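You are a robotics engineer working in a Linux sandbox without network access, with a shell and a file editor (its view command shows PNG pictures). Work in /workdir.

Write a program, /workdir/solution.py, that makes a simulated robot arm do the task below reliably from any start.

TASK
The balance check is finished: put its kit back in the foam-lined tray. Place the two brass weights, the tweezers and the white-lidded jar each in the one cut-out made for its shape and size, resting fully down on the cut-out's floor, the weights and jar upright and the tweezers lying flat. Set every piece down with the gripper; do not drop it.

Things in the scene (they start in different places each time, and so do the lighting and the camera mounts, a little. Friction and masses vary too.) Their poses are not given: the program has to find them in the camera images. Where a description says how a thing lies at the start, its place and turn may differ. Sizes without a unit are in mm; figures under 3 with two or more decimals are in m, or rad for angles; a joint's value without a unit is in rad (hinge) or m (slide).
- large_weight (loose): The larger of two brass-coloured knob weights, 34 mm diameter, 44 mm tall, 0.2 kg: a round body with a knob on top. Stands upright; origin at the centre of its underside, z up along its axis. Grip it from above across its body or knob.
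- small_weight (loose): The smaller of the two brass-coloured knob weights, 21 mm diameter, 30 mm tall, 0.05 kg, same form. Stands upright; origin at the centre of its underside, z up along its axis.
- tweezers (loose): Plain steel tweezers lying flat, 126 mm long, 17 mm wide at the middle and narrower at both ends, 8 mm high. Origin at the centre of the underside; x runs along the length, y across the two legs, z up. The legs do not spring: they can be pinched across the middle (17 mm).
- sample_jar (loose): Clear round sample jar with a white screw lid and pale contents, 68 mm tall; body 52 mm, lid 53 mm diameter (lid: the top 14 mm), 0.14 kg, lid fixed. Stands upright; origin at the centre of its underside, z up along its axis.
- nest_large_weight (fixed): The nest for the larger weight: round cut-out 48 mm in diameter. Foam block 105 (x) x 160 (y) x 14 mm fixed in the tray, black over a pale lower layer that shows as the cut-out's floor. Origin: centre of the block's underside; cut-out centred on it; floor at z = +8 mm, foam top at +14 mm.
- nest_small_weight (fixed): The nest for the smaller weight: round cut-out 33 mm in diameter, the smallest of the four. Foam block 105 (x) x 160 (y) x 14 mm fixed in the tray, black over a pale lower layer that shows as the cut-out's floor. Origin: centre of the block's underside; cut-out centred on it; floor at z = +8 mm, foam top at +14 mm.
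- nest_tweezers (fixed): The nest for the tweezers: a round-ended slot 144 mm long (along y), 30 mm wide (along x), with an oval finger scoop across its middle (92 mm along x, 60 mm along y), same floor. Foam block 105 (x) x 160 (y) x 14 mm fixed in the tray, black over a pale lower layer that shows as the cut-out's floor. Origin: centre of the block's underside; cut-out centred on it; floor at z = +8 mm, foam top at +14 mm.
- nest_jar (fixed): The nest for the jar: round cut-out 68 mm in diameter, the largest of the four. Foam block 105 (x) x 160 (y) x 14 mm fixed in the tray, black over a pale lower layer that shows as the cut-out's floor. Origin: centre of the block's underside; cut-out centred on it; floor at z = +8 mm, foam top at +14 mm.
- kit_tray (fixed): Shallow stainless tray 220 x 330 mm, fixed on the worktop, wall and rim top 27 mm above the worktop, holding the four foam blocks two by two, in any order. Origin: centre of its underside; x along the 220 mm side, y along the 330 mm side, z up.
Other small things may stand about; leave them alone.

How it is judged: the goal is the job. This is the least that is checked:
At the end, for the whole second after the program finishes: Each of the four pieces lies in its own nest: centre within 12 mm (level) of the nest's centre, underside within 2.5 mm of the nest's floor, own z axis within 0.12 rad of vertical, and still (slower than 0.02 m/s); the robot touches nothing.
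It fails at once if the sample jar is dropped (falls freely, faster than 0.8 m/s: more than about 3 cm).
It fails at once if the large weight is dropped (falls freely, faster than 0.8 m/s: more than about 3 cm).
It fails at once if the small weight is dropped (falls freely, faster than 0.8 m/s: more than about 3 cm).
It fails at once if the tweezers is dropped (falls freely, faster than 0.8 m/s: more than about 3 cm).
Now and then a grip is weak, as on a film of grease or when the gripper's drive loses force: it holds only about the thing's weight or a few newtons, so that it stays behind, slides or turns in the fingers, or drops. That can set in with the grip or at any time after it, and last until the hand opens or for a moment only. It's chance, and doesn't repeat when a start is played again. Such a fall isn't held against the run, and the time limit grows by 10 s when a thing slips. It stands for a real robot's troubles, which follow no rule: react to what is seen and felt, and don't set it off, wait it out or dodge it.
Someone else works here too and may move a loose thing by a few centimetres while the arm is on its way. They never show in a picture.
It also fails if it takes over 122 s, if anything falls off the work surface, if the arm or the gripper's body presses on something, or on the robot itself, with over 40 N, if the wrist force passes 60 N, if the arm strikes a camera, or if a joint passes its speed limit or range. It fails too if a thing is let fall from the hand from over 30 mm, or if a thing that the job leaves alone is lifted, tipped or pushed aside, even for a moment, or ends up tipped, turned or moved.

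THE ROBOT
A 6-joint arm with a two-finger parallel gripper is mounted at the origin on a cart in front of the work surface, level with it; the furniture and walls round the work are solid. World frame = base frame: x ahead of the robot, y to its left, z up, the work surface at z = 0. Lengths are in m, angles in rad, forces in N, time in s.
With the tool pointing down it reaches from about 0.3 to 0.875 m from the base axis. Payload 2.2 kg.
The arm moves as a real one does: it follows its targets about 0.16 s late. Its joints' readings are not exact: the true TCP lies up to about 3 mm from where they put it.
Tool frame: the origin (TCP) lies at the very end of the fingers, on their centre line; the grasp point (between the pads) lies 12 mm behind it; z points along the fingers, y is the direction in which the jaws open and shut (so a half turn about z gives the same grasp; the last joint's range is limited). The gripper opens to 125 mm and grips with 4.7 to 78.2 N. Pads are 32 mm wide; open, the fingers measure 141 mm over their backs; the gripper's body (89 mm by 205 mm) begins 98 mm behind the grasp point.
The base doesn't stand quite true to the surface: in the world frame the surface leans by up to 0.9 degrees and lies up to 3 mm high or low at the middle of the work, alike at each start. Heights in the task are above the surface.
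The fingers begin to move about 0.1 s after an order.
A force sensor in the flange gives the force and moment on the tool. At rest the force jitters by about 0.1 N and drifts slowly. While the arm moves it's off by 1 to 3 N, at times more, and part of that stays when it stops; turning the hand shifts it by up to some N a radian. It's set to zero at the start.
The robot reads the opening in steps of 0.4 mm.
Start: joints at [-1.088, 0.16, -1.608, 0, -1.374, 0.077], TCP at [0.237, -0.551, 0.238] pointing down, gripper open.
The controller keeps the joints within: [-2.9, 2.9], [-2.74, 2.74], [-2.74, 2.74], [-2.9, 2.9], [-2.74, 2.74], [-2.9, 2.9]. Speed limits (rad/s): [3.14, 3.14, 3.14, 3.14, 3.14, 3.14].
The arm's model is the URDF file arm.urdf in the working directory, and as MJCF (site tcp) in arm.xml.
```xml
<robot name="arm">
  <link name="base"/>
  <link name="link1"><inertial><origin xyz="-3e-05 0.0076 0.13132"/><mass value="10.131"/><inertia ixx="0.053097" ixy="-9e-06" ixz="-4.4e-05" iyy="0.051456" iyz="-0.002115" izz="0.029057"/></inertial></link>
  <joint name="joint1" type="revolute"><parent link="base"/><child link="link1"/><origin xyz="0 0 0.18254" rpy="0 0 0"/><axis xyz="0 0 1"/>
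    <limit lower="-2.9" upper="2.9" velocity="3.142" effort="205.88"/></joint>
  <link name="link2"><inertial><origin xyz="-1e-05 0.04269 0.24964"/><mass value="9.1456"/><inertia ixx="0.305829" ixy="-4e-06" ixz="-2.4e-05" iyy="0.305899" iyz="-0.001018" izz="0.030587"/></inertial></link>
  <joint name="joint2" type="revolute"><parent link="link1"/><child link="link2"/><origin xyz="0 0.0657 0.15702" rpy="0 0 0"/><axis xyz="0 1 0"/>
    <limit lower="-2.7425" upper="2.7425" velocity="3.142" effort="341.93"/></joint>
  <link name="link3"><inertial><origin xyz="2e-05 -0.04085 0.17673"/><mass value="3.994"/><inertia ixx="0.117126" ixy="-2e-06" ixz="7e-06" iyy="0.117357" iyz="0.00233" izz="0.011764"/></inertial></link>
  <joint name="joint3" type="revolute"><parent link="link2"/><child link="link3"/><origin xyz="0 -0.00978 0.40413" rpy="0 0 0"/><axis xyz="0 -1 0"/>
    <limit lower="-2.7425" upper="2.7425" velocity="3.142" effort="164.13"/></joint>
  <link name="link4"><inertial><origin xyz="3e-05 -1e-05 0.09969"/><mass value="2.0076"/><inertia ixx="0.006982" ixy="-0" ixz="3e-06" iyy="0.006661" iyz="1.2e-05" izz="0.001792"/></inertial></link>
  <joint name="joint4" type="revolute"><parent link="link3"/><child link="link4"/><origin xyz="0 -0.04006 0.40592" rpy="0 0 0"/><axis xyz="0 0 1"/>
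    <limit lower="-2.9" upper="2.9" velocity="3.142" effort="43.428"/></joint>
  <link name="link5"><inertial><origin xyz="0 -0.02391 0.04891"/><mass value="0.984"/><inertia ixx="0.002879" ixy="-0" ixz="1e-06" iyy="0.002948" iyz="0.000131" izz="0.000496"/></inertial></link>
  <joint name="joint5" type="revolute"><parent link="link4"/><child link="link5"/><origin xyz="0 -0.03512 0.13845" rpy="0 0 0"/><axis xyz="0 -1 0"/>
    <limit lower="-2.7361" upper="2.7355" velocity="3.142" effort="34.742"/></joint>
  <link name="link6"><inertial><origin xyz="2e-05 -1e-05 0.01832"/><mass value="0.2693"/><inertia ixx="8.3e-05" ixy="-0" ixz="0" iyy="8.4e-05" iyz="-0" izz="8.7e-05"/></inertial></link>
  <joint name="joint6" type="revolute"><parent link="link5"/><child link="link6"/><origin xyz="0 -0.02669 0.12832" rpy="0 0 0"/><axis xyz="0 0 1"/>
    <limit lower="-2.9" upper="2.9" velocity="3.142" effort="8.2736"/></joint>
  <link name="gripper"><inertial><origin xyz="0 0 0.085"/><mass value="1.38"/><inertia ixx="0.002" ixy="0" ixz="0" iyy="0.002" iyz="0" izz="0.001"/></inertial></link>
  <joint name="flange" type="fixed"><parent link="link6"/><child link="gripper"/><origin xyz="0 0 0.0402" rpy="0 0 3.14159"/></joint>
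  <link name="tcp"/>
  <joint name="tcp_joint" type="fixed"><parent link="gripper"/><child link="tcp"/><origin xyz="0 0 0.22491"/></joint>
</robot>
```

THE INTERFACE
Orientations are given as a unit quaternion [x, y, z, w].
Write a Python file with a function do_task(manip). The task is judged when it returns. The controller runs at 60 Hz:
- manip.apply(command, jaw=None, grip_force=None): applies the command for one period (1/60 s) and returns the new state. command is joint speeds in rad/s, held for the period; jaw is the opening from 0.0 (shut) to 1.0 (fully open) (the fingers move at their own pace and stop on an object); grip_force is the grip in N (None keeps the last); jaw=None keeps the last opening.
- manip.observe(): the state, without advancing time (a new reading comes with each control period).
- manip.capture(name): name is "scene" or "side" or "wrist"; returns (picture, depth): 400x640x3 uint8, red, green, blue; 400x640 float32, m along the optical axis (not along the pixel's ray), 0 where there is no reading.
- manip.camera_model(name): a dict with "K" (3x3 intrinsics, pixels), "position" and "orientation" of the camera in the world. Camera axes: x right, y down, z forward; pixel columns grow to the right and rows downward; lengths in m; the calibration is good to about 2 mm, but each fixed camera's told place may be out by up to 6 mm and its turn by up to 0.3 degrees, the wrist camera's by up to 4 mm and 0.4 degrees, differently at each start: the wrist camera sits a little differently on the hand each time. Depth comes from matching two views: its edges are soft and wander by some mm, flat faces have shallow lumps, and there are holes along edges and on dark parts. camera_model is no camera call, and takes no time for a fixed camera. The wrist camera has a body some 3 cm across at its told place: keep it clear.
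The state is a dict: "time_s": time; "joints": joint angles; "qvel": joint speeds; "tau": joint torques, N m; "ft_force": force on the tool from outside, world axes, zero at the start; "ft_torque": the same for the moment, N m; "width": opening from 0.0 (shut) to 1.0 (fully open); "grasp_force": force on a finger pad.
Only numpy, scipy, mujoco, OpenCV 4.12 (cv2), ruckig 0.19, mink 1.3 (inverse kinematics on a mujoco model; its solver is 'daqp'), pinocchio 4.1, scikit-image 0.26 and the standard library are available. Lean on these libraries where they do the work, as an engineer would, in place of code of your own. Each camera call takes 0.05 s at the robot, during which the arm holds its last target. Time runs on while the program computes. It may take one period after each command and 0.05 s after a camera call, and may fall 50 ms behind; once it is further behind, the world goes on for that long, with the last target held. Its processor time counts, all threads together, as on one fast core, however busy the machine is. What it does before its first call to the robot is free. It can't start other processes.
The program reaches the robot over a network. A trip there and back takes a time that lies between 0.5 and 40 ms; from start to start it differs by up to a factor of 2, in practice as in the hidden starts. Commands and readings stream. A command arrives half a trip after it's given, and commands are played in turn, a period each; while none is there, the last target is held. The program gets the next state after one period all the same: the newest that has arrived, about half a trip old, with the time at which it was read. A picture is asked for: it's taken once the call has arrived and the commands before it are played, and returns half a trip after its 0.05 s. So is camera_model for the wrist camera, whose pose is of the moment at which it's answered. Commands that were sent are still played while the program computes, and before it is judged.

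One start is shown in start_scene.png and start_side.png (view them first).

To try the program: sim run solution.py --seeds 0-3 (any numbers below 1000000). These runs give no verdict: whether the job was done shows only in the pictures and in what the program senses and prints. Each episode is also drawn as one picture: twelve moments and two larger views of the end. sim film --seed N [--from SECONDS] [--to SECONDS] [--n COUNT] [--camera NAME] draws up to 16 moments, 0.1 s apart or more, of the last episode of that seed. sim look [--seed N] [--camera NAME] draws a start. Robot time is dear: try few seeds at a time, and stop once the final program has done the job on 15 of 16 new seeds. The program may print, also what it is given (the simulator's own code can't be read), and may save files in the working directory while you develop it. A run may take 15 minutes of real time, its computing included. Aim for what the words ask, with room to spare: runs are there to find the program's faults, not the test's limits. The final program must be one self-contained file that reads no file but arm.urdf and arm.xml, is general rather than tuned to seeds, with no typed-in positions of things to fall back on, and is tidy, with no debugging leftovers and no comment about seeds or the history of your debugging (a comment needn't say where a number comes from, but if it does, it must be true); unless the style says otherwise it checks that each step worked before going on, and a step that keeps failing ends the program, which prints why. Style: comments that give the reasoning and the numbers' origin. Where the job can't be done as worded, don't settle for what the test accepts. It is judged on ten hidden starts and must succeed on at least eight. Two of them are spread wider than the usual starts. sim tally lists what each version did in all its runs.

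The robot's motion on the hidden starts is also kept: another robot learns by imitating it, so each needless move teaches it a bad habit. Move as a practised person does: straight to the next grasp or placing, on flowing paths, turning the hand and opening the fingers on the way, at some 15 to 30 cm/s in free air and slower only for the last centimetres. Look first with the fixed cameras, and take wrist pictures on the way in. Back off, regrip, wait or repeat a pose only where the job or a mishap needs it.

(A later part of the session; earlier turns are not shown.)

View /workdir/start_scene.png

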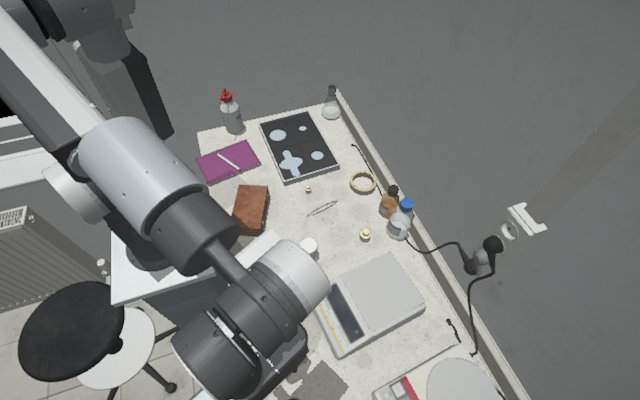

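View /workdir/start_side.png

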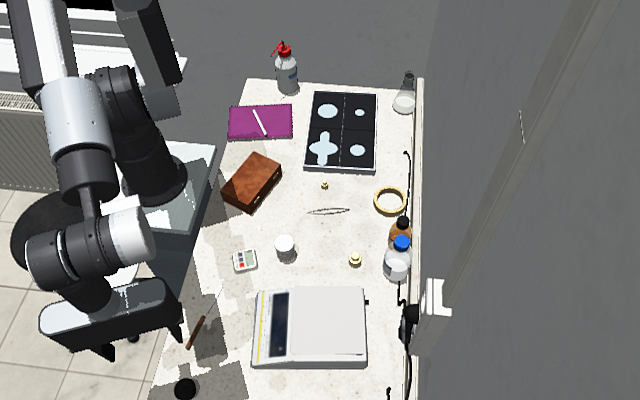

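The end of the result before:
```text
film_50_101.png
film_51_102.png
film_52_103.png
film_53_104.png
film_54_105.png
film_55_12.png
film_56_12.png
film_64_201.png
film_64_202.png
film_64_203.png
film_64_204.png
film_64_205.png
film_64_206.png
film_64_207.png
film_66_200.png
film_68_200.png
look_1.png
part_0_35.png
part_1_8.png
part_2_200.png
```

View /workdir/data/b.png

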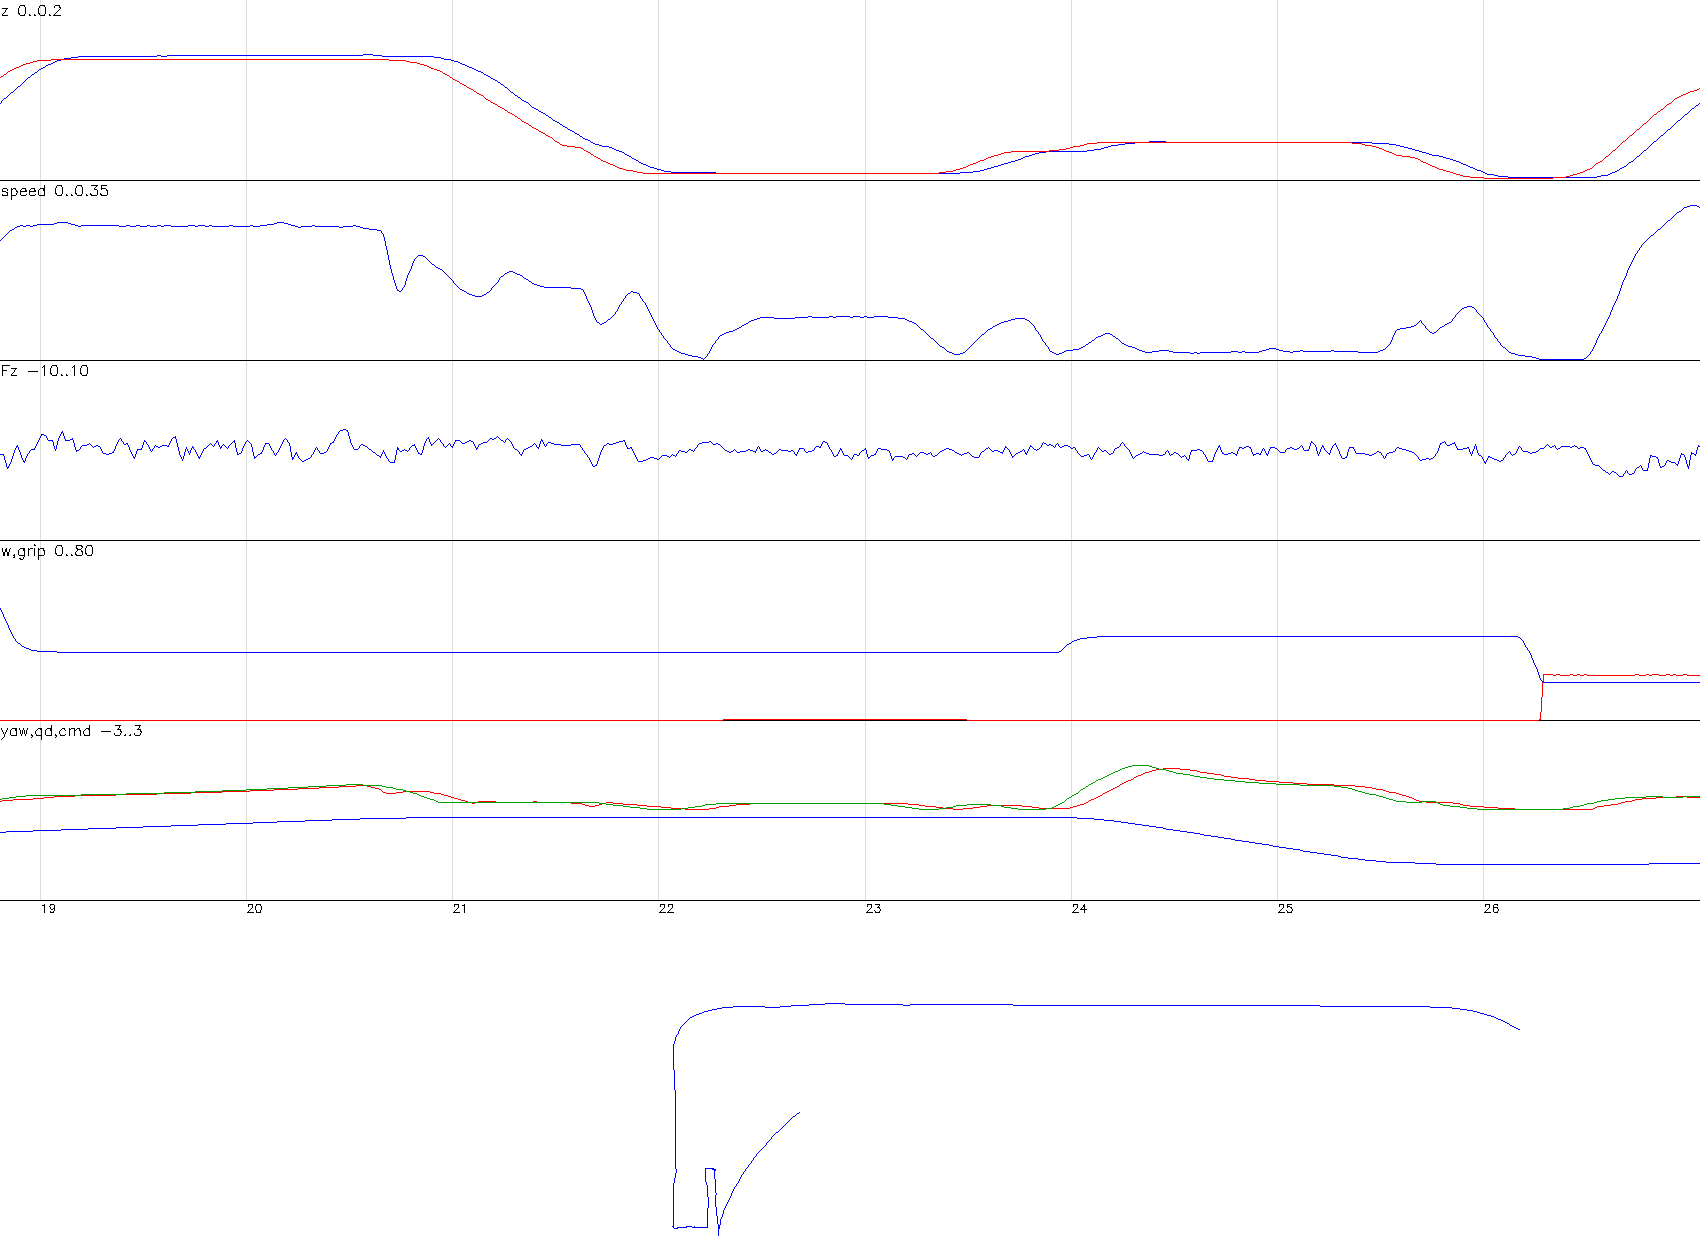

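```bash
cd /workdir; sed -n 106,502p solution.py
```

```bash
cd /workdir; sed -n 572,952p solution.py; awk 'length>100' solution.py; grep -n -i "seed\|debug\|print" solution.py
```

```text

    def _tabulate_distance(self):
        """Signed distance to the turned profile, over (height, radius)."""
        outline = np.vstack([self.profile, self.profile[::-1] * (-1, 1)])
        solid = np.zeros((3 * self.TABLE_HALF, 2 * self.TABLE_HALF), np.uint8)
        cv2.fillPoly(solid, [np.int32(np.round(outline / self.TABLE_CELL) + self.TABLE_HALF)], 1)
        self._table = signed_distance(solid) * self.TABLE_CELL

    def distance(self, points, pose):
        """Signed distance of points from a round piece's surface."""
        offset = points - pose.base
        along = offset @ pose.axis
        radial = np.linalg.norm(offset - along[:, None] * pose.axis, axis=1)
        cells = np.array([along, radial]) / self.TABLE_CELL + self.TABLE_HALF
        return ndimage.map_coordinates(self._table, cells, order=1, mode="nearest")

    def hull(self, pose):
        """Points that outline the piece."""
        if not self.round:
            side = np.cross(UP, pose.axis)
            flat = pose.base + LEGS[::2, :1] * pose.axis + LEGS[::2, 1:] * side
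            return np.vstack([flat, flat + self.height * UP])
        u, v = perpendiculars(pose.axis)
        turn = np.linspace(0, 2 * np.pi, 12, endpoint=False)[:, None]
        ring = np.cos(turn) * u + np.sin(turn) * v
        return np.vstack([pose.base + r * ring + h * pose.axis for r, h in self.profile[1:-1]])

    def tilt(self, pose):
        """How far the piece is from upright, or the tweezers from level."""
        rise = np.clip(pose.axis[2], -1, 1)
        return np.arccos(rise) if self.round else abs(np.arcsin(rise))

    def cut_out_distance(self, x, y):
        """Signed distance from the edge of the piece's cut-out, in the nest's frame."""
        if self.round:
            return np.hypot(x, y) - self.nest_radius
        slot = np.hypot(x, np.maximum(abs(y) - 0.057, 0)) - 0.015      # 144 x 30 mm
        scale = np.hypot(x / 0.046, y / 0.030) + 1e-9                   # oval, 92 x 60 mm
        slope = np.hypot(x / 0.046 ** 2, y / 0.030 ** 2) / scale + 1e-9
        return np.minimum(slot, (scale - 1) / slope)


@dataclass
class Tray:
    centre: np.ndarray      # of its underside
    yaw: float
    blocks: dict            # for each piece, its nest's place in the tray's frame

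    def nest(self, piece):
        """Centre of the floor of a piece's cut-out."""
        return self.centre + np.r_[turn2d(self.yaw) @ self.blocks[piece], FLOOR]

    def local(self, points):
        return (points[..., :2] - self.centre[:2]) @ turn2d(self.yaw)

    def beyond_rim(self, points):
        return (abs(self.local(points)) - RIM_HALF).max(-1)


def make_pieces():
    """Shoulder heights and knob diameters are measured with the wrist camera.  The weights are
    held by the body with the tips 3 to 4 mm clear of the 6 mm deep foam; the jar by its lid, well
    above its centre of mass; the tweezers with the tips just off the worktop."""
    return [Piece("large weight", 0.044, 0.034, 0.010, 0.024, shoulder=0.028, knob=0.021),
            Piece("small weight", 0.030, 0.021, 0.009, 0.0165, shoulder=0.019, knob=0.012),
            Piece("jar", 0.068, 0.053, 0.030, 0.034),
            Piece("tweezers", 0.008, 0.017, 0.0015)]


# Centre lines of the tweezers' legs: two shallow arcs, 126 mm long and 17 mm over their backs.
_ALONG = np.linspace(-0.062, 0.062, 32)
_ACROSS = 0.001 + 0.0065 * (1 - (_ALONG / 0.063) ** 2)
LEGS = np.vstack([np.c_[_ALONG, _ACROSS], np.c_[_ALONG, -_ACROSS]])


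# ------------------------------------------------------------------------------------ geometry

def signed_distance(solid):
    """Distance in cells from the edge of a mask, negative inside."""
    solid = np.uint8(solid)
    outside = cv2.distanceTransform(1 - solid, cv2.DIST_L2, 5)
    inside = cv2.distanceTransform(solid, cv2.DIST_L2, 5)
    return np.where(solid, 0.5 - inside, outside - 0.5)


def perpendiculars(axis):
    u = np.cross(axis, UP if abs(axis[2]) < 0.9 else (1.0, 0.0, 0.0))
    u /= np.linalg.norm(u)
    return u, np.cross(axis, u)


def heading(angle):
    return np.array([np.cos(angle), np.sin(angle), 0.0])


def turn2d(angle):
    return np.array([[np.cos(angle), -np.sin(angle)], [np.sin(angle), np.cos(angle)]])


def hand_rotation(pose):
    """Tool axes in the world, for one hand pose or many."""
    return Rotation.from_euler("ZY", np.asarray(pose)[..., 3:5]).as_matrix() * (1, -1, -1)


def placed(points, poses):
    """Tool-frame points in the world, for each of many hand poses."""
    return points @ hand_rotation(poses).transpose(0, 2, 1) + poses[:, None, :3]


def lattice(xs, ys, zs):
    return np.stack(np.meshgrid(xs, ys, zs), -1).reshape(-1, 3)


def fingertips(opening):
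    """Tool-frame points on the ends of the fingers."""
    out = opening / 2 + np.array([0, FINGER_THICKNESS])
    return lattice(np.linspace(-PAD_HALF_WIDTH, PAD_HALF_WIDTH, 5), np.r_[out, -out], [0.0])


def box(size):
    return np.ones((int(size) | 1,) * 2, np.uint8)


def disc(size):
    return cv2.getStructuringElement(cv2.MORPH_ELLIPSE, (round(size) | 1,) * 2)


def clusters(points, gap):
    """Split points into groups that lie more than about `gap` apart, seen from above."""
    if len(points) == 0:
        return []
    cells = np.int32((points[:, :2] - points[:, :2].min(0)) / (gap / 2))
    grid = np.zeros(cells.max(0) + 1, np.uint8)
    grid[tuple(cells.T)] = 1
    count, labels = cv2.connectedComponents(cv2.dilate(grid, np.ones((2, 2), np.uint8)))
    labels = labels[tuple(cells.T)]
    return [points[labels == k] for k in range(1, count)]


def span(points):
    """Diameter of the smallest circle round the points, seen from above."""
    return 2 * cv2.minEnclosingCircle(np.float32(points[:, :2] * 1000))[1] / 1000


class View:
    """One picture with its depth as world points."""

    def __init__(self, picture, depth, intrinsics, rotation, position):
        self.picture, self.K = picture, intrinsics
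        self.depth = cv2.medianBlur(depth, 3)   # also closes single-pixel holes
        self.valid = self.depth > 0
        # Soft edges leave points in mid-air; they are where the depth jumps within 3 pixels.
        jump = cv2.morphologyEx(self.depth, cv2.MORPH_GRADIENT, box(3))
        self.clean = self.valid & (jump < np.minimum(0.03 * self.depth, 0.02))
        self.hand = np.zeros_like(self.valid)
        self.set_pose(rotation, position)

    def set_pose(self, rotation, position):
        self.rotation, self.position = rotation, position
        self.points = self.points_in(rotation, position)
        self.z = np.ascontiguousarray(self.points[..., 2])

    def points_in(self, rotation, position):
        """The depth image as points in a frame in which the camera has the given pose."""
        rows, cols = self.depth.shape
        d = self.depth
        scaled = cv2.merge([d * np.arange(cols, dtype=np.float32),
                            d * np.arange(rows, dtype=np.float32)[:, None], d])
        return cv2.transform(scaled, np.c_[rotation @ np.linalg.inv(self.K), position])

    def project(self, points):
        """Pixel coordinates and depths of world points."""
        seen = (points - self.position) @ self.rotation @ self.K.T
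        return seen[:, :2] / seen[:, 2:], seen[:, 2]

    def colour_at(self, points):
        """Colours of points that this view has seen."""
        cols, rows = np.int32(np.round(self.project(points)[0])).T
        return np.float32(self.picture[rows, cols])

    def around(self, centre, radius):
        """Mask of the pixels whose points are within a level distance of a place."""
        dx = self.points[..., 0] - np.float32(centre[0])
        dy = self.points[..., 1] - np.float32(centre[1])
        return self.valid & (dx * dx + dy * dy < radius ** 2)

    def pixels(self, length, place):
        """Size in pixels of a length at a place."""
        return length * self.K[0, 0] / self.project(place[None])[1][0]

    def from_above(self, image, centre, half, cell, yaw=0.0):
        """Resample an image on the level plane through `centre`: a square of 2 half + 1 cells,
        whose columns run along `yaw` and whose rows a quarter turn on."""
        ex, ey = heading(yaw) * cell, heading(yaw + np.pi / 2) * cell
        corner = centre - half * (ex + ey)
        homography = self.K @ self.rotation.T @ np.c_[ex, ey, corner - self.position]
        return cv2.warpPerspective(np.float32(image), homography, (2 * half + 1,) * 2,
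                                   flags=cv2.INTER_LINEAR | cv2.WARP_INVERSE_MAP)


def level_of(heights, expected):
    """Height of a flat surface near the expected one, or None if little of it shows."""
    for window in (0.006, 0.002):
        near = heights[abs(heights - expected) < window]
        if len(near) < 200:
            return None
        expected = float(np.median(near))
    return expected


def match_tweezers(ridges, cell, angles, combine=np.minimum):
    """Best place of the two legs on a map of thin ridges (0 to 1): score, offset, angle.

    Ridges beside and between the legs count against, and by default the weaker leg decides, so
    that neither a single line (a cable, the rim) nor a speckled patch passes for the tweezers."""
    half = int(0.066 / cell)
    best = (-np.inf, None, None)
    left = LEGS[:len(LEGS) // 2]
    fine = np.c_[np.linspace(-0.062, 0.062, 128), np.zeros(128)]
    fine[:, 1] = np.interp(fine[:, 0], *left.T)
    flank = np.vstack([fine + (0, 0.007), fine[40:-40] * (1, 0)])
    smooth = cv2.GaussianBlur(ridges, (0, 0), 0.0012 / cell)
    for angle in angles:
        scores = []
        for side in (1, -1):
            kernel = np.zeros((2 * half + 1,) * 2, np.float32)
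            for line, sign in ((fine, 1), (flank, -1)):
                at = np.int32(np.round(line * (1, side) @ turn2d(angle).T / cell)) + half
                np.add.at(kernel, (at[:, 1], at[:, 0]), sign / len(line))
            scores.append(cv2.matchTemplate(smooth, kernel, cv2.TM_CCORR))
        _, score, _, at = cv2.minMaxLoc(combine(*scores))
        if score > best[0]:
            best = (score, (np.array(at) + half - len(ridges) // 2) * cell, angle)
    return best


def match_cut_out(piece, inside, cell):
    """Best place of a cut-out's edge on a map that is high in it and low on the foam, in the
    nest's axes: score (the mean step across the edge) and offset from the map's middle."""
    band = 0.004
    reach = (piece.nest_radius if piece.round else 0.072) + band
    half = int(reach / cell) + 1
    y, x = np.mgrid[-half:half + 1, -half:half + 1] * cell
    distance = piece.cut_out_distance(x, y)
    inner, outer = (distance < 0) & (distance > -band), (distance > 0) & (distance < band)
    kernel = np.float32(inner / inner.sum() - outer / outer.sum())
    scores = cv2.GaussianBlur(cv2.matchTemplate(inside, kernel, cv2.TM_CCORR), (0, 0), 1)
    _, score, _, at = cv2.minMaxLoc(scores)
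    return score, (np.array(at) + half - len(inside) // 2) * cell


# --------------------------------------------------------------------------- the fixed cameras

REACH = (0.25, 0.875)   # of the arm, with 5 cm to spare on the inside


def in_reach(points):
    """Within the arm's reach and in front of its own cart."""
    distance = np.hypot(points[..., 0], points[..., 1])
    return (points[..., 0] > 0.2) & (distance > REACH[0]) & (distance < REACH[1])


def fixed_view(manip, name, skeleton):
    """A fixed camera's view, levelled so that the worktop is z = 0, with the arm marked."""
    model = manip.camera_model(name)
    view = View(*manip.capture(name), model["K"],
                Rotation.from_quat(model["orientation"]).as_matrix(), model["position"])
    top = view.points[view.clean & in_reach(view.points) & (abs(view.z) < 0.02)][::7]
    rows = np.c_[top[:, :2], np.ones(len(top))]
    keep = np.ones(len(top), bool)
    for window in (0.010, 0.006, 0.004, 0.003):     # narrow down to the depth's noise
        plane = np.linalg.lstsq(rows[keep], top[keep, 2], rcond=None)[0]
        keep = abs(top[:, 2] - rows @ plane) < window
    middle = top[keep].mean(0)
    right = Rotation.align_vectors([UP], [(-plane[0], -plane[1], 1)])[0].as_matrix()
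    view.set_pose(right @ view.rotation, right @ (view.position - middle) + middle * (1, 1, 0))

    raised = view.valid & (view.z > 0.03)
    high = view.points[raised]
    near_arm = np.zeros(len(high), bool)
    for point in np.float32(skeleton):
        near_arm |= ((high - point) ** 2).sum(1) < 0.16 ** 2    # covers the hand and the housings
    view.hand[raised] = near_arm
    view.hand = cv2.dilate(np.uint8(view.hand), box(7)) > 0
    return view


def find_tray(view, pieces):
    """The tray, with the block that belongs to each piece; None if it is not seen."""
    colour = np.float32(cv2.blur(view.picture, (3, 3)))
    grey = colour.mean(2)
    worktop = np.median(grey[in_reach(view.points) & (abs(view.z) < 0.004)])
    height = cv2.blur(view.z, (5, 5))
    foam = (view.valid & in_reach(view.points) & (abs(height - FOAM) < 0.009)
            & (grey < 0.5 * worktop) & (np.ptp(colour, axis=2) < 12 + 0.15 * grey))
    foam = cv2.morphologyEx(np.uint8(foam), cv2.MORPH_OPEN, box(3)) > 0
    groups = clusters(view.points[foam], 0.016)
    if not groups:
        return None
    centre, size, degrees = cv2.minAreaRect(np.float32(max(groups, key=len)[:, :2] * 1000))
    if abs(np.sort(size) / 1000 - 2 * BLOCK).max() > 0.04:
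        return None
    yaw = np.radians(degrees) + (np.pi / 2 if size[0] > size[1] else 0)
    yaw = (yaw + np.pi / 2) % np.pi - np.pi / 2

    # Try each cut-out in each block.  On a log scale the edge is as strong in shadow as in light.
    shade = np.log(np.float32(view.picture).mean(2) + 8)
    grid = np.array([(-1, -1), (-1, 1), (1, -1), (1, 1)]) * BLOCK / 2
    scores, places = np.zeros((4, 4)), np.zeros((4, 4, 2))
    for j, block in enumerate(np.array(centre) / 1000 + grid @ turn2d(yaw).T):
        for i, piece in enumerate(pieces):
            half = int(1000 * (piece.nest_radius or 0.072)) + 20     # searches 15 mm each way
            patch = view.from_above(shade, np.r_[block, (FLOOR + FOAM) / 2], half, 0.001, yaw)
            scores[i, j], offset = match_cut_out(piece, patch, 0.001)
            places[i, j] = block + turn2d(yaw) @ offset
    which, where = optimize.linear_sum_assignment(scores, maximize=True)
    if scores[which, where].min() < 0.15:
        return None
    nests = places[which, where]
    centre = nests.mean(0)
    yaw = np.angle(np.sum((nests - centre) @ (1, 1j) * np.conj(grid[where] @ (1, 1j))))
    return Tray(np.r_[centre, 0], yaw, dict(zip(pieces, grid[where])))


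def is_brass(colour):
    """Yellow: blue is well down on green, and red less far up on it (wood and amber are redder)."""
    red, green, blue = np.moveaxis(colour, -1, 0)
    return (green - blue > 0.1 * green) & (red - green < 0.8 * (green - blue))


def untinted(view):
    """A fixed camera's picture relative to the worktop's colour, which takes out the light's."""
    worktop = view.picture[view.valid & in_reach(view.points) & (abs(view.z) < 0.004)]
    return (np.float32(view.picture) + 1) / np.float32(np.median(worktop[::7], axis=0))


def spot_round(view, piece):
    """First fix on an upright round piece: (how much it looks like it, pose), or None."""
    usable = view.valid & in_reach(view.points) & ~view.hand
    colour = untinted(view)
    if piece.knob:
        mask = is_brass(colour) & (view.z > 0.005) & (view.z < 0.06)
    else:
        mask = (abs(colour[..., 0] - colour[..., 2]) < 0.2) & (abs(view.z - piece.height) < 0.009)
    best = None
    for group in clusters(view.points[usable & mask], 0.008):
        if len(group) < 8 or not 0.5 * piece.width < span(group) < piece.width + 0.025:
            continue
        centre = np.median(group, axis=0)
        close = view.around(centre, piece.width / 2)
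        # The piece stands alone: most of a ring round it is bare worktop.
        ring = view.around(centre, piece.width / 2 + 0.025) & ~view.around(
            centre, piece.width / 2 + 0.010)
        if close.sum() < 8 or ring.sum() < 8:
            continue
        bare = np.mean(view.z[ring] < 0.010)
        top = np.percentile(view.z[close], 92)
        # Soft depth takes about 5 mm off a knob's height at this distance.
        error = abs(top - piece.height + (0.005 if piece.knob else 0))
        likeness = bare - error / 0.020
        if error < 0.010 and bare > 0.4 and (best is None or likeness > best[0]):
            best = (likeness, Pose(centre * (1, 1, 0), UP))
    return best


def spot_tweezers(view):
    """First fix on the tweezers, which are too thin for the fixed cameras' depth: two dark lines
    on a flat part of the worktop.  Returns (score, pose)."""
    shade = np.log(np.float32(view.picture).mean(2) + 8)
    lines = np.clip(cv2.morphologyEx(shade, cv2.MORPH_BLACKHAT, box(3)) / 0.15, 0, 1)
    colour = cv2.blur(untinted(view), (3, 3))
    elsewhere = ((abs(cv2.blur(view.z, (3, 3))) > 0.009) | ~view.valid | ~in_reach(view.points)
                 | (np.ptp(colour, axis=2) > 0.3 * colour.max(2)))     # raised, or coloured
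    lines[cv2.dilate(np.uint8(elsewhere), box(5)) > 0] = 0
    cell, middle = 0.002, np.array([np.mean(REACH), 0, 0.004])
    ridges = view.from_above(lines, middle, int(0.47 / cell), cell)
    score, offset, angle = match_tweezers(ridges, cell, np.radians(np.arange(0, 180, 4)))
    return score, Pose(np.r_[middle[:2] + offset, 0], heading(angle))


def spot(views, piece):
    """A piece's pose from the fixed camera that shows it best, or None, and whether it is sure."""
    found = []
    for view in views:
        sighting = spot_round(view, piece) if piece.round else spot_tweezers(view)
        if sighting is not None and sighting[0] > 0.17:     # stains and shadows score up to this
            found.append(sighting)
            if sighting[0] > (0.8 if piece.round else 0.4):
                return sighting[1], True
    if not found:
        return None, False
    agree = len(found) == 2 and np.linalg.norm(found[0][1].base - found[1][1].base) < 0.03
    score, pose = max(found, key=lambda sighting: sighting[0])
    return pose, agree or score > (0.55 if piece.round else 0.3)


class Surroundings:
```

```text


# ---------------------------------------------------------------------------- the wrist camera

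class WristView(View):
    """A wrist picture, with its points also in the tool frame and the hand itself marked."""

    def __init__(self, picture, depth, intrinsics, mount, tool, openings):
        self.tool_rotation, self.tool_position = tool
        super().__init__(picture, depth, intrinsics, self.tool_rotation @ mount[0],
                         self.tool_position + self.tool_rotation @ mount[1])
        self.in_tool = self.points_in(*mount)
        x, y, z = cv2.split(self.in_tool)
        fingers = ((z < 0.004) & (abs(x) < PAD_HALF_WIDTH + 0.005)
                   & (abs(y) > min(openings) / 2 - 0.002) & (abs(y) < max(openings) / 2 + 0.016))
        self.hand = self.valid & (fingers | (z < -0.085))     # nothing held reaches up that far


def fit_round(view, piece, points, axis):
    """Fit a round piece to points, starting from an axis: (quality from 0 to 1, pose)."""
    points = np.float64(points[::len(points) // 300 + 1])
    along = points @ axis
    if axis[2] > 0.8:       # the top face shows
        top = points[along > np.percentile(along, 97) - 0.003].mean(0)
        middle = top - axis * piece.height / 2
    else:                   # the near side shows
        middle = points.mean(0)
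        away = middle - view.position
        middle = middle + away / np.linalg.norm(away) * 0.35 * piece.width
    u, v = perpendiculars(axis)

    def pose_of(x):
        leaning = axis + x[3] * u + x[4] * v
        leaning = leaning / np.linalg.norm(leaning)
        return Pose(middle + x[:3] * 0.01 - leaning * piece.height / 2, leaning)

    def residuals(x):   # in mm; the last five keep what the points leave open near its start
        return np.r_[1000 * piece.distance(points, pose_of(x)), 4 * x]

    # Starting away from zero keeps the relative difference step larger than the table's rounding.
    result = optimize.least_squares(lambda x: residuals(x - 1), np.ones(5), loss="cauchy",
                                    diff_step=0.01, max_nfev=15, xtol=1e-3, ftol=1e-3)
    pose = pose_of(result.x - 1)
    explained = np.mean(abs(piece.distance(points, pose)) < 0.0018)
    # Nor may the camera see through where the piece is meant to be.
    hull = piece.hull(pose)
    pixels, depths = view.project(hull + 0.25 * (hull.mean(0) - hull))
    cols, rows = np.int32(np.round(pixels)).T
    shown = (cols >= 0) & (cols < view.depth.shape[1]) & (rows >= 0) & (rows < view.depth.shape[0])
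    solid = np.zeros(len(hull), bool)
    solid[shown] = view.depth[rows[shown], cols[shown]] < depths[shown] + 0.004
    return explained * solid.mean(), pose


def best_fit(view, piece, points, axes):
    """The pose that fits best of those reached from several starting axes, or None."""
    best = (0.75, None)     # a true fit explains nearly all of its points
    for axis in axes:
        best = max(best, fit_round(view, piece, points, axis), key=lambda fit: fit[0])
        if best[0] > 0.9:
            break
    return best[1]


def locate_round(view, piece, near, radius, any_way_up, bench):
    """A round piece's pose within a radius of a place, or None."""
    # What sticks up from its surroundings and is no wider than the piece.  Hidden parts count as
    # foam, lest the strip of foam that shows between the fingers seem to stick up.
    hand = cv2.dilate(np.uint8(view.hand), box(9)) > 0      # with its soft edge
    z = np.where(view.valid & ~hand, view.z, np.float32(FOAM))
    size = view.pixels(1.5 * piece.width, near + piece.height * UP)
    filled = cv2.morphologyEx(z, cv2.MORPH_CLOSE, box(7))
    ground = cv2.morphologyEx(filled, cv2.MORPH_OPEN, box(size))
    mask = (z - ground > 0.35 * piece.width) & (z < RIM + 1.3 * piece.height) & ~hand
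    mask = cv2.morphologyEx(np.uint8(mask), cv2.MORPH_OPEN, box(view.pixels(0.006, near))) > 0
    points = view.points[mask & view.clean & view.around(near, radius + piece.width)]
    diagonal = np.hypot(piece.width, piece.height)
    groups = [g for g in clusters(points, 0.004)
              if len(g) > 60 and 0.6 * piece.width < span(g) < 1.2 * diagonal]
    if piece.knob:
        groups = [g for g in groups if is_brass(view.colour_at(g)).mean() > 0.5]
    else:   # the bottles are much like the jar, but they are on the map
        tall = cv2.dilate(bench.fixed, disc(0.03 / bench.CELL)) > piece.height + 0.012
        groups = [g for g in groups if tall[bench.cells(g)].mean() < 0.5]
    for other in bench.pieces:
        if other is not piece and other.round and other.done:
            groups = [g for g in groups if np.median(other.distance(g[::10], other.pose)) > 0.004]
    for group in sorted(groups, key=lambda g: np.linalg.norm(g.mean(0)[:2] - near[:2]))[:4]:
        axes = [UP]
        if any_way_up:
            axes += [heading(angle) for angle in np.arange(8) * np.pi / 4]
        pose = best_fit(view, piece, group, axes)
        # At rest it stands or lies, give or take the edge of something that it leans on.
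        if (pose is not None and (piece.tilt(pose) < 0.6 or abs(pose.axis[2]) < 0.45)
                and stands_alone(view, piece, pose, hand)):
            return lid_up(piece, pose, group)
    return None


def stands_alone(view, piece, pose, hand):
    """Whether a fit rests on the bench and is not part of something larger, such as a box's corner
    or the other weight's knob: there is air round its upper half, and no more brass beside it."""
    hull = piece.hull(pose)
    middle = hull.mean(0)
    points = view.points[view.around(middle, piece.height + 0.01) & view.clean & ~hand][::3]
    brass = is_brass(view.colour_at(points)) & (points[:, 2] > 0.004) & bool(piece.knob)
    points = points[brass | (points[:, 2] > middle[2])]
    distance = piece.distance(points, pose)
    crowded = np.sum((distance > 0.003) & (distance < 0.009)) > 0.15 * np.sum(abs(distance) < 0.002)
    return -0.008 < hull[:, 2].min() < RIM + 0.002 and not crowded


def lid_up(piece, pose, points):
    """The jar fits on its side either way round.  Its lid, 14 mm deep, is the end at which the
    side steps out by half a millimetre; shadows make its colour useless for this."""
    if piece.knob or piece.tilt(pose) < TOPPLED:
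        return pose
    along, proud = (points - pose.base) @ pose.axis, piece.distance(points, pose)

    def step(depth):
        lid, body = proud[abs(depth - 0.009) < 0.003], proud[abs(depth - 0.017) < 0.002]
        return np.median(lid) - np.median(body) if min(len(lid), len(body)) > 20 else 0.0003

    if step(along) > step(piece.height - along):
        return Pose(pose.base + pose.axis * piece.height, -pose.axis)
    return pose


def locate_tweezers(view, near, radius, angles, tray, combine=np.minimum):
    """The tweezers' pose within a radius of a place, or None.  The legs show in the wrist camera's
    depth as two ridges, whatever the light."""
    z = cv2.blur(view.z, (3, 3))
    ground = cv2.morphologyEx(z, cv2.MORPH_OPEN, box(view.pixels(0.008, near)))
    ridges = np.clip((z - ground - 0.0008) / 0.002, 0, 1)
    spoilt = view.hand | ~view.valid | (z > RIM + 0.025)
    high = z > FOAM + 0.003     # the tray's rim is a ridge too
    spoilt[high] |= abs(tray.beyond_rim(view.points[high])) < 0.008
    spoilt = cv2.dilate(np.uint8(spoilt), box(7))
    ridges[spoilt > 0] = 0

    cell, level = 0.002, near + 0.005 * UP
    coarse = view.from_above(cv2.blur(ridges, (3, 3)), level, int((radius + 0.066) / cell), cell)
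    score, offset, angle = match_tweezers(coarse, cell, angles, combine)
    if score < 0.2:
        return None
    level[:2] += offset

    def legs(x):
        flat = LEGS @ turn2d(angle + x[2] / 60).T + x[:2] / 1000
        return view.project(level + np.c_[flat, np.zeros(len(flat))])[0].T[::-1]

    smooth = cv2.GaussianBlur(ridges, (0, 0), view.pixels(0.0012, near))
    x = optimize.minimize(lambda x: -ndimage.map_coordinates(smooth, legs(x), order=1).mean(),
                          np.zeros(3), method="Nelder-Mead",
                          options=dict(initial_simplex=np.vstack([np.zeros(3), 2 * np.eye(3)]),
                                       xatol=0.1, fatol=1e-3)).x
    # The underside is level with the highest stretch of what the legs lie on.
    under = ndimage.map_coordinates(cv2.blur(ground, (5, 5)), legs(x), order=0)
    on_ridge = ndimage.map_coordinates(ridges, legs(x), order=1) > 0.3
    shown = ndimage.map_coordinates(spoilt, legs(x), order=0, cval=1) == 0
    if on_ridge.mean() < 0.35 or on_ridge.sum() < 0.65 * shown.sum():
        return None
    support = np.percentile(under[on_ridge], 70) + 0.0004
    centre, along, slope = level + np.r_[x[:2] / 1000, 0], heading(angle + x[2] / 60), 0.0
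    # After a fall they may lie across the tray's rim, with the longer part's tip down.
    stations = LEGS[:len(LEGS) // 2, 0]
    inside = tray.beyond_rim(centre + stations[:, None] * along) < 0
    if inside[0] != inside[-1]:
        crossing = stations[np.argmax(inside != inside[0])]
        tip = -np.copysign(stations[-1], crossing)
        low = tray.centre[2] + FOAM * inside[0 if tip < 0 else -1]
        slope = (tray.centre[2] + RIM_BEARING - low) / (crossing - tip)
        support = low - slope * tip
    # A wrong guess of the height has slid the place along the line of sight.
    ray = centre - view.position
    seen = view.position + ray * (support + 0.005 - view.position[2]) / ray[2]
    return Pose(np.r_[seen[:2], support], (along + slope * UP) / np.hypot(1, slope))


def locate_tray(view, tray, near):
    """The tray's pose refined on its rim and the edges of its cut-outs, or None if too little of
    them shows.  It is fitted as a whole because the hand hides the very nest that it is heading
    for.  The height is taken from the foam about `near`."""
    close = view.points[view.around(near, 0.08) & view.clean][::3]
    on_foam = tray.beyond_rim(close) < -0.005
    for piece, block in tray.blocks.items():
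        on_foam &= piece.cut_out_distance(*(tray.local(close) - block).T) > 0.005
    foam = level_of(close[on_foam, 2], tray.centre[2] + FOAM)
    if foam is None:
        return None
    over = view.z - foam
    blocked = cv2.dilate(np.uint8(~view.valid | (over > RIM - FOAM + 0.004)), box(7)) > 0
    rim = view.points[view.clean & ~blocked & (over > RIM - FOAM - 0.0025)]
    rim = rim[abs(tray.beyond_rim(rim)) < 0.02]
    sight = rim - view.position     # the side of the bead that shows is some 1.5 mm before its axis
    rim = rim + 0.0015 * sight / np.linalg.norm(sight, axis=1, keepdims=True)
    edge = view.points[view.clean & ~blocked & (abs(over + 0.003) < 0.0008)]
    owners = np.array([abs(piece.cut_out_distance(*(tray.local(edge) - block).T))
                       for piece, block in tray.blocks.items()])
    close = (owners.min(0) < 0.02) & (tray.beyond_rim(edge) < -0.004)
    step = (len(rim) + close.sum()) // 500 + 1
    rim, edge, owners = rim[::step], edge[close][::step], owners.argmin(0)[close][::step]
    if len(rim) + len(edge) < 100:
        return None

    def tray_of(x):     # x, y and turn, each as about mm at the rim, counted from 10 for the solver
        return Tray(np.r_[tray.centre[:2] + (x[:2] - 10) / 1000, foam - FOAM],
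                    tray.yaw + (x[2] - 10) / 150, tray.blocks)

    def residuals(x):
        guess = tray_of(x)
        local = guess.local(edge)
        parts = [piece.cut_out_distance(*(local[owners == k] - block).T)
                 for k, (piece, block) in enumerate(tray.blocks.items())]
        return 1000 * np.concatenate([guess.beyond_rim(rim), *parts])

    x = np.full(3, 10.0)
    for scale in (5.0, 1.0):
        result = optimize.least_squares(residuals, x, loss="cauchy", f_scale=scale, max_nfev=12,
                                        xtol=1e-3, ftol=1e-3)
        x = result.x
    fitting = abs(result.fun) < 2
    # Enough points must pin each direction: one straight side alone would let the tray slide.
    slopes = optimize.approx_fprime(x, residuals, 0.01)[fitting]
    if fitting.mean() < 0.6 or np.linalg.eigvalsh(slopes.T @ slopes)[0] < 8:
        return None
    return tray_of(x)


def held_round(view, piece, expected, floor):
    """The pose of a round piece between the pads, or None.  `floor`: height of what is beneath."""
    x, y, z = view.in_tool.transpose(2, 0, 1)
    between = (view.clean & (abs(y) < piece.width / 2 - 0.001) & (z > -0.07) & (z < 0.08)
               & (abs(x) < 0.075) & ~view.hand & (view.z > floor + 0.003))
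    groups = [g for g in clusters(view.points[between], 0.004) if len(g) > 60]
    if not groups:
        return None
    nearest = min(groups, key=lambda g: np.linalg.norm(g.mean(0) - view.tool_position))
    jaw_axis = view.tool_rotation[:, 1]
    turns = Rotation.from_rotvec(np.outer((0, 0.6, -0.6, 1.2, -1.2), jaw_axis))
    return best_fit(view, piece, nearest, turns.apply(expected.axis))


def held_tweezers(view, expected):
    """The pose of the tweezers between the pads, or None.  In mid-air the legs' depth is wrong, but
    they still show as lines before the background; where these end tells a slide and a turn."""
    behind = cv2.morphologyEx(view.depth, cv2.MORPH_CLOSE, box(9))
    lines = np.clip((behind - view.depth - 0.001) / 0.005, 0, 1) * ~view.hand
    lines = cv2.GaussianBlur(lines, (0, 0), 1.5)
    forward, jaw_axis, _ = view.tool_rotation.T
    slides, turns, _ = lattice(np.arange(-10, 11) * 0.002, np.arange(-20, 21) * 0.05, [0]).T
    axes = Rotation.from_rotvec(turns[:, None] * jaw_axis).apply(expected.axis)
    bases = expected.base + slides[:, None] * forward
    # The legs, and a stretch beyond either end that must be empty.
    beyond = np.c_[np.linspace(0.068, 0.080, 6), np.zeros(6)]
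    shape = np.vstack([LEGS, beyond, -beyond])
    weights = np.r_[np.ones(len(LEGS)), -np.ones(2 * len(beyond))] / len(LEGS)
    points = (bases[:, None] + 0.005 * UP + shape[:, :1] * axes[:, None] + shape[:, 1:] * jaw_axis)
    pixels = view.project(points.reshape(-1, 3))[0]
    samples = ndimage.map_coordinates(lines, pixels.T[::-1], order=0)
    scores = samples.reshape(len(turns), -1) @ weights
    best = np.argmax(scores - 0.1 * abs(turns) - 2 * abs(slides))   # in doubt, nothing has changed
    return Pose(bases[best], axes[best]) if scores[best] > 0.3 else None


# ------------------------------------------------------------------------------------- the arm

def stroke(distance, speed, acceleration):
    """Share of a rest-to-rest move that is done after each period, jerk-limited."""
    if abs(distance) < 1e-5:
        return np.ones(1)
    wanted = ruckig.InputParameter(1)
    wanted.current_position, wanted.target_position = [0.0], [abs(distance)]
    wanted.max_velocity, wanted.max_acceleration = [speed], [acceleration]
    wanted.max_jerk = [8 * acceleration]
    path = ruckig.Trajectory(1)
    ruckig.Ruckig(1).calculate(wanted, path)
    times = np.minimum(np.arange(1, np.ceil(path.duration / DT) + 1) * DT, path.duration)
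    return np.array([path.at_time(t)[0][0] for t in times]) / abs(distance)


def padded(series, length):
    """A series continued to a length with its last entry."""
    return series[np.minimum(np.arange(length), len(series) - 1)]


def superposed(plan, change, shares, delay=0):
    """A plan with one more stroke added, which starts `delay` periods after its first pose."""
    shares = np.r_[np.zeros(delay + 1), shares]
    length = max(len(plan), len(shares))
    return padded(plan, length) + padded(shares, length)[:, None] * change


def level_stroke(change):
    """Shares of a move across the bench, with the hand turning on the way."""
    distance = max(np.linalg.norm(change[:2]), abs(change[3:]).max() * CRUISE / TURN_RATE)
    return stroke(distance, CRUISE, 0.6)


def vertical(change):
    return np.array([0, 0, change, 0, 0.0])


class Arm:
    """Plays a plan of hand poses, one a period, and keeps the wrist camera calibrated."""

    def __init__(self, manip):
        self.model = mujoco.MjModel.from_xml_path("arm.xml")
        self.data = mujoco.MjData(self.model)
        self.target = mink.Configuration(self.model)
        self.task = mink.FrameTask("tcp", "site", position_cost=1.0, orientation_cost=1.0)
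        self.limits = [mink.ConfigurationLimit(self.model, min_distance_from_limits=0.05),
                       mink.VelocityLimit(self.model, {f"joint{k}": 2.2 for k in range(1, 7)})]
        self.manip = manip
        self.state = manip.observe()
        self.target.update(self.state["joints"])
        self.forces = deque([self.state["ft_force"]], maxlen=24)
        self.jaw = MAX_OPENING
        rotation, position = self.tool()
        self.plan = np.array([[*position, np.arctan2(rotation[1, 0], rotation[0, 0]), 0.0]])
        self.calibrate()

    def tool(self, joints=None):
        """Measured rotation and position of the TCP."""
        self.data.qpos[:] = self.state["joints"] if joints is None else joints
        mujoco.mj_kinematics(self.model, self.data)
        return self.data.site_xmat[0].reshape(3, 3).copy(), self.data.site_xpos[0].copy()

    def skeleton(self):
        """Points along the links, down to the fingers."""
        joints = np.vstack([self.tool()[1], self.data.xpos[::-1]])
        return np.vstack([np.linspace(a, b, int(np.linalg.norm(b - a) / 0.06) + 2)[:-1]
                          for a, b in zip(joints, joints[1:])])

    @property
    def pose(self):
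        """The hand pose commanded last."""
        return self.plan[0]

    @property
    def opening(self):
        return self.state["width"] * MAX_OPENING

    def calibrate(self):
        """Take the wrist camera's told mounting, and shift it so that the open fingers appear
        where they are.  This takes its error of up to 4 mm down to about 1 mm near the TCP."""
        model = self.manip.camera_model("wrist")
        rotation, position = self.tool()
        self.K = model["K"]
        self.mount_rotation = rotation.T @ Rotation.from_quat(model["orientation"]).as_matrix()
        self.mount = rotation.T @ (model["position"] - position)
        view = self.look()
        x, y, z = view.in_tool[view.valid & (view.depth < 0.26)].T
        lower = (z > -0.05) & (z < -0.012)
        errors = []
        for side in (1, -1):
            out = y * side
            pad = np.median(out[lower & (out > 0.05) & (abs(x) < 0.008)])
            front = np.median(x[lower & (abs(out - pad - 0.005) < 0.002) & (x > 0)])
            step = np.median(z[(abs(out - pad - 0.0015) < 0.0007) & (abs(z - PAD_STEP) < 0.008)
                               & (abs(x - front + PAD_HALF_WIDTH) < 0.011)])
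            errors.append((front - FINGER_FRONT, side * pad, step - PAD_STEP))
        error = np.mean(errors, axis=0)
        if np.all(abs(error) < 0.008):
            self.mount = self.mount - error
        else:
            print("The wrist camera does not show the fingers clearly; using its told place.")

    def look(self):
        """A wrist picture, posed for the moment at which it was taken: the call's beginning."""
        before = self.manip.observe()
        picture, depth = self.manip.capture("wrist")
        self.state = after = self.manip.observe()
        share = np.clip(1 - CAPTURE_TIME / max(after["time_s"] - before["time_s"], DT), 0, 1)
        joints = before["joints"] + share * (after["joints"] - before["joints"])
        return WristView(picture, depth, self.K, (self.mount_rotation, self.mount),
                         self.tool(joints), [s["width"] * MAX_OPENING for s in (before, after)])

    def body_outline(self):
        """Tool-frame points on the undersides of the gripper's body, the camera and the wrist."""
        half_x, half_y = BODY_HALF
938:            print("The wrist camera does not show the fingers clearly; using its told place.")
1593:                print(f"{self.arm.state['time_s']:.1f} s: {mishap}")
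1641:        print("All four pieces are in their nests.")
1643:        print(f"Stopped: {reason}.")
```

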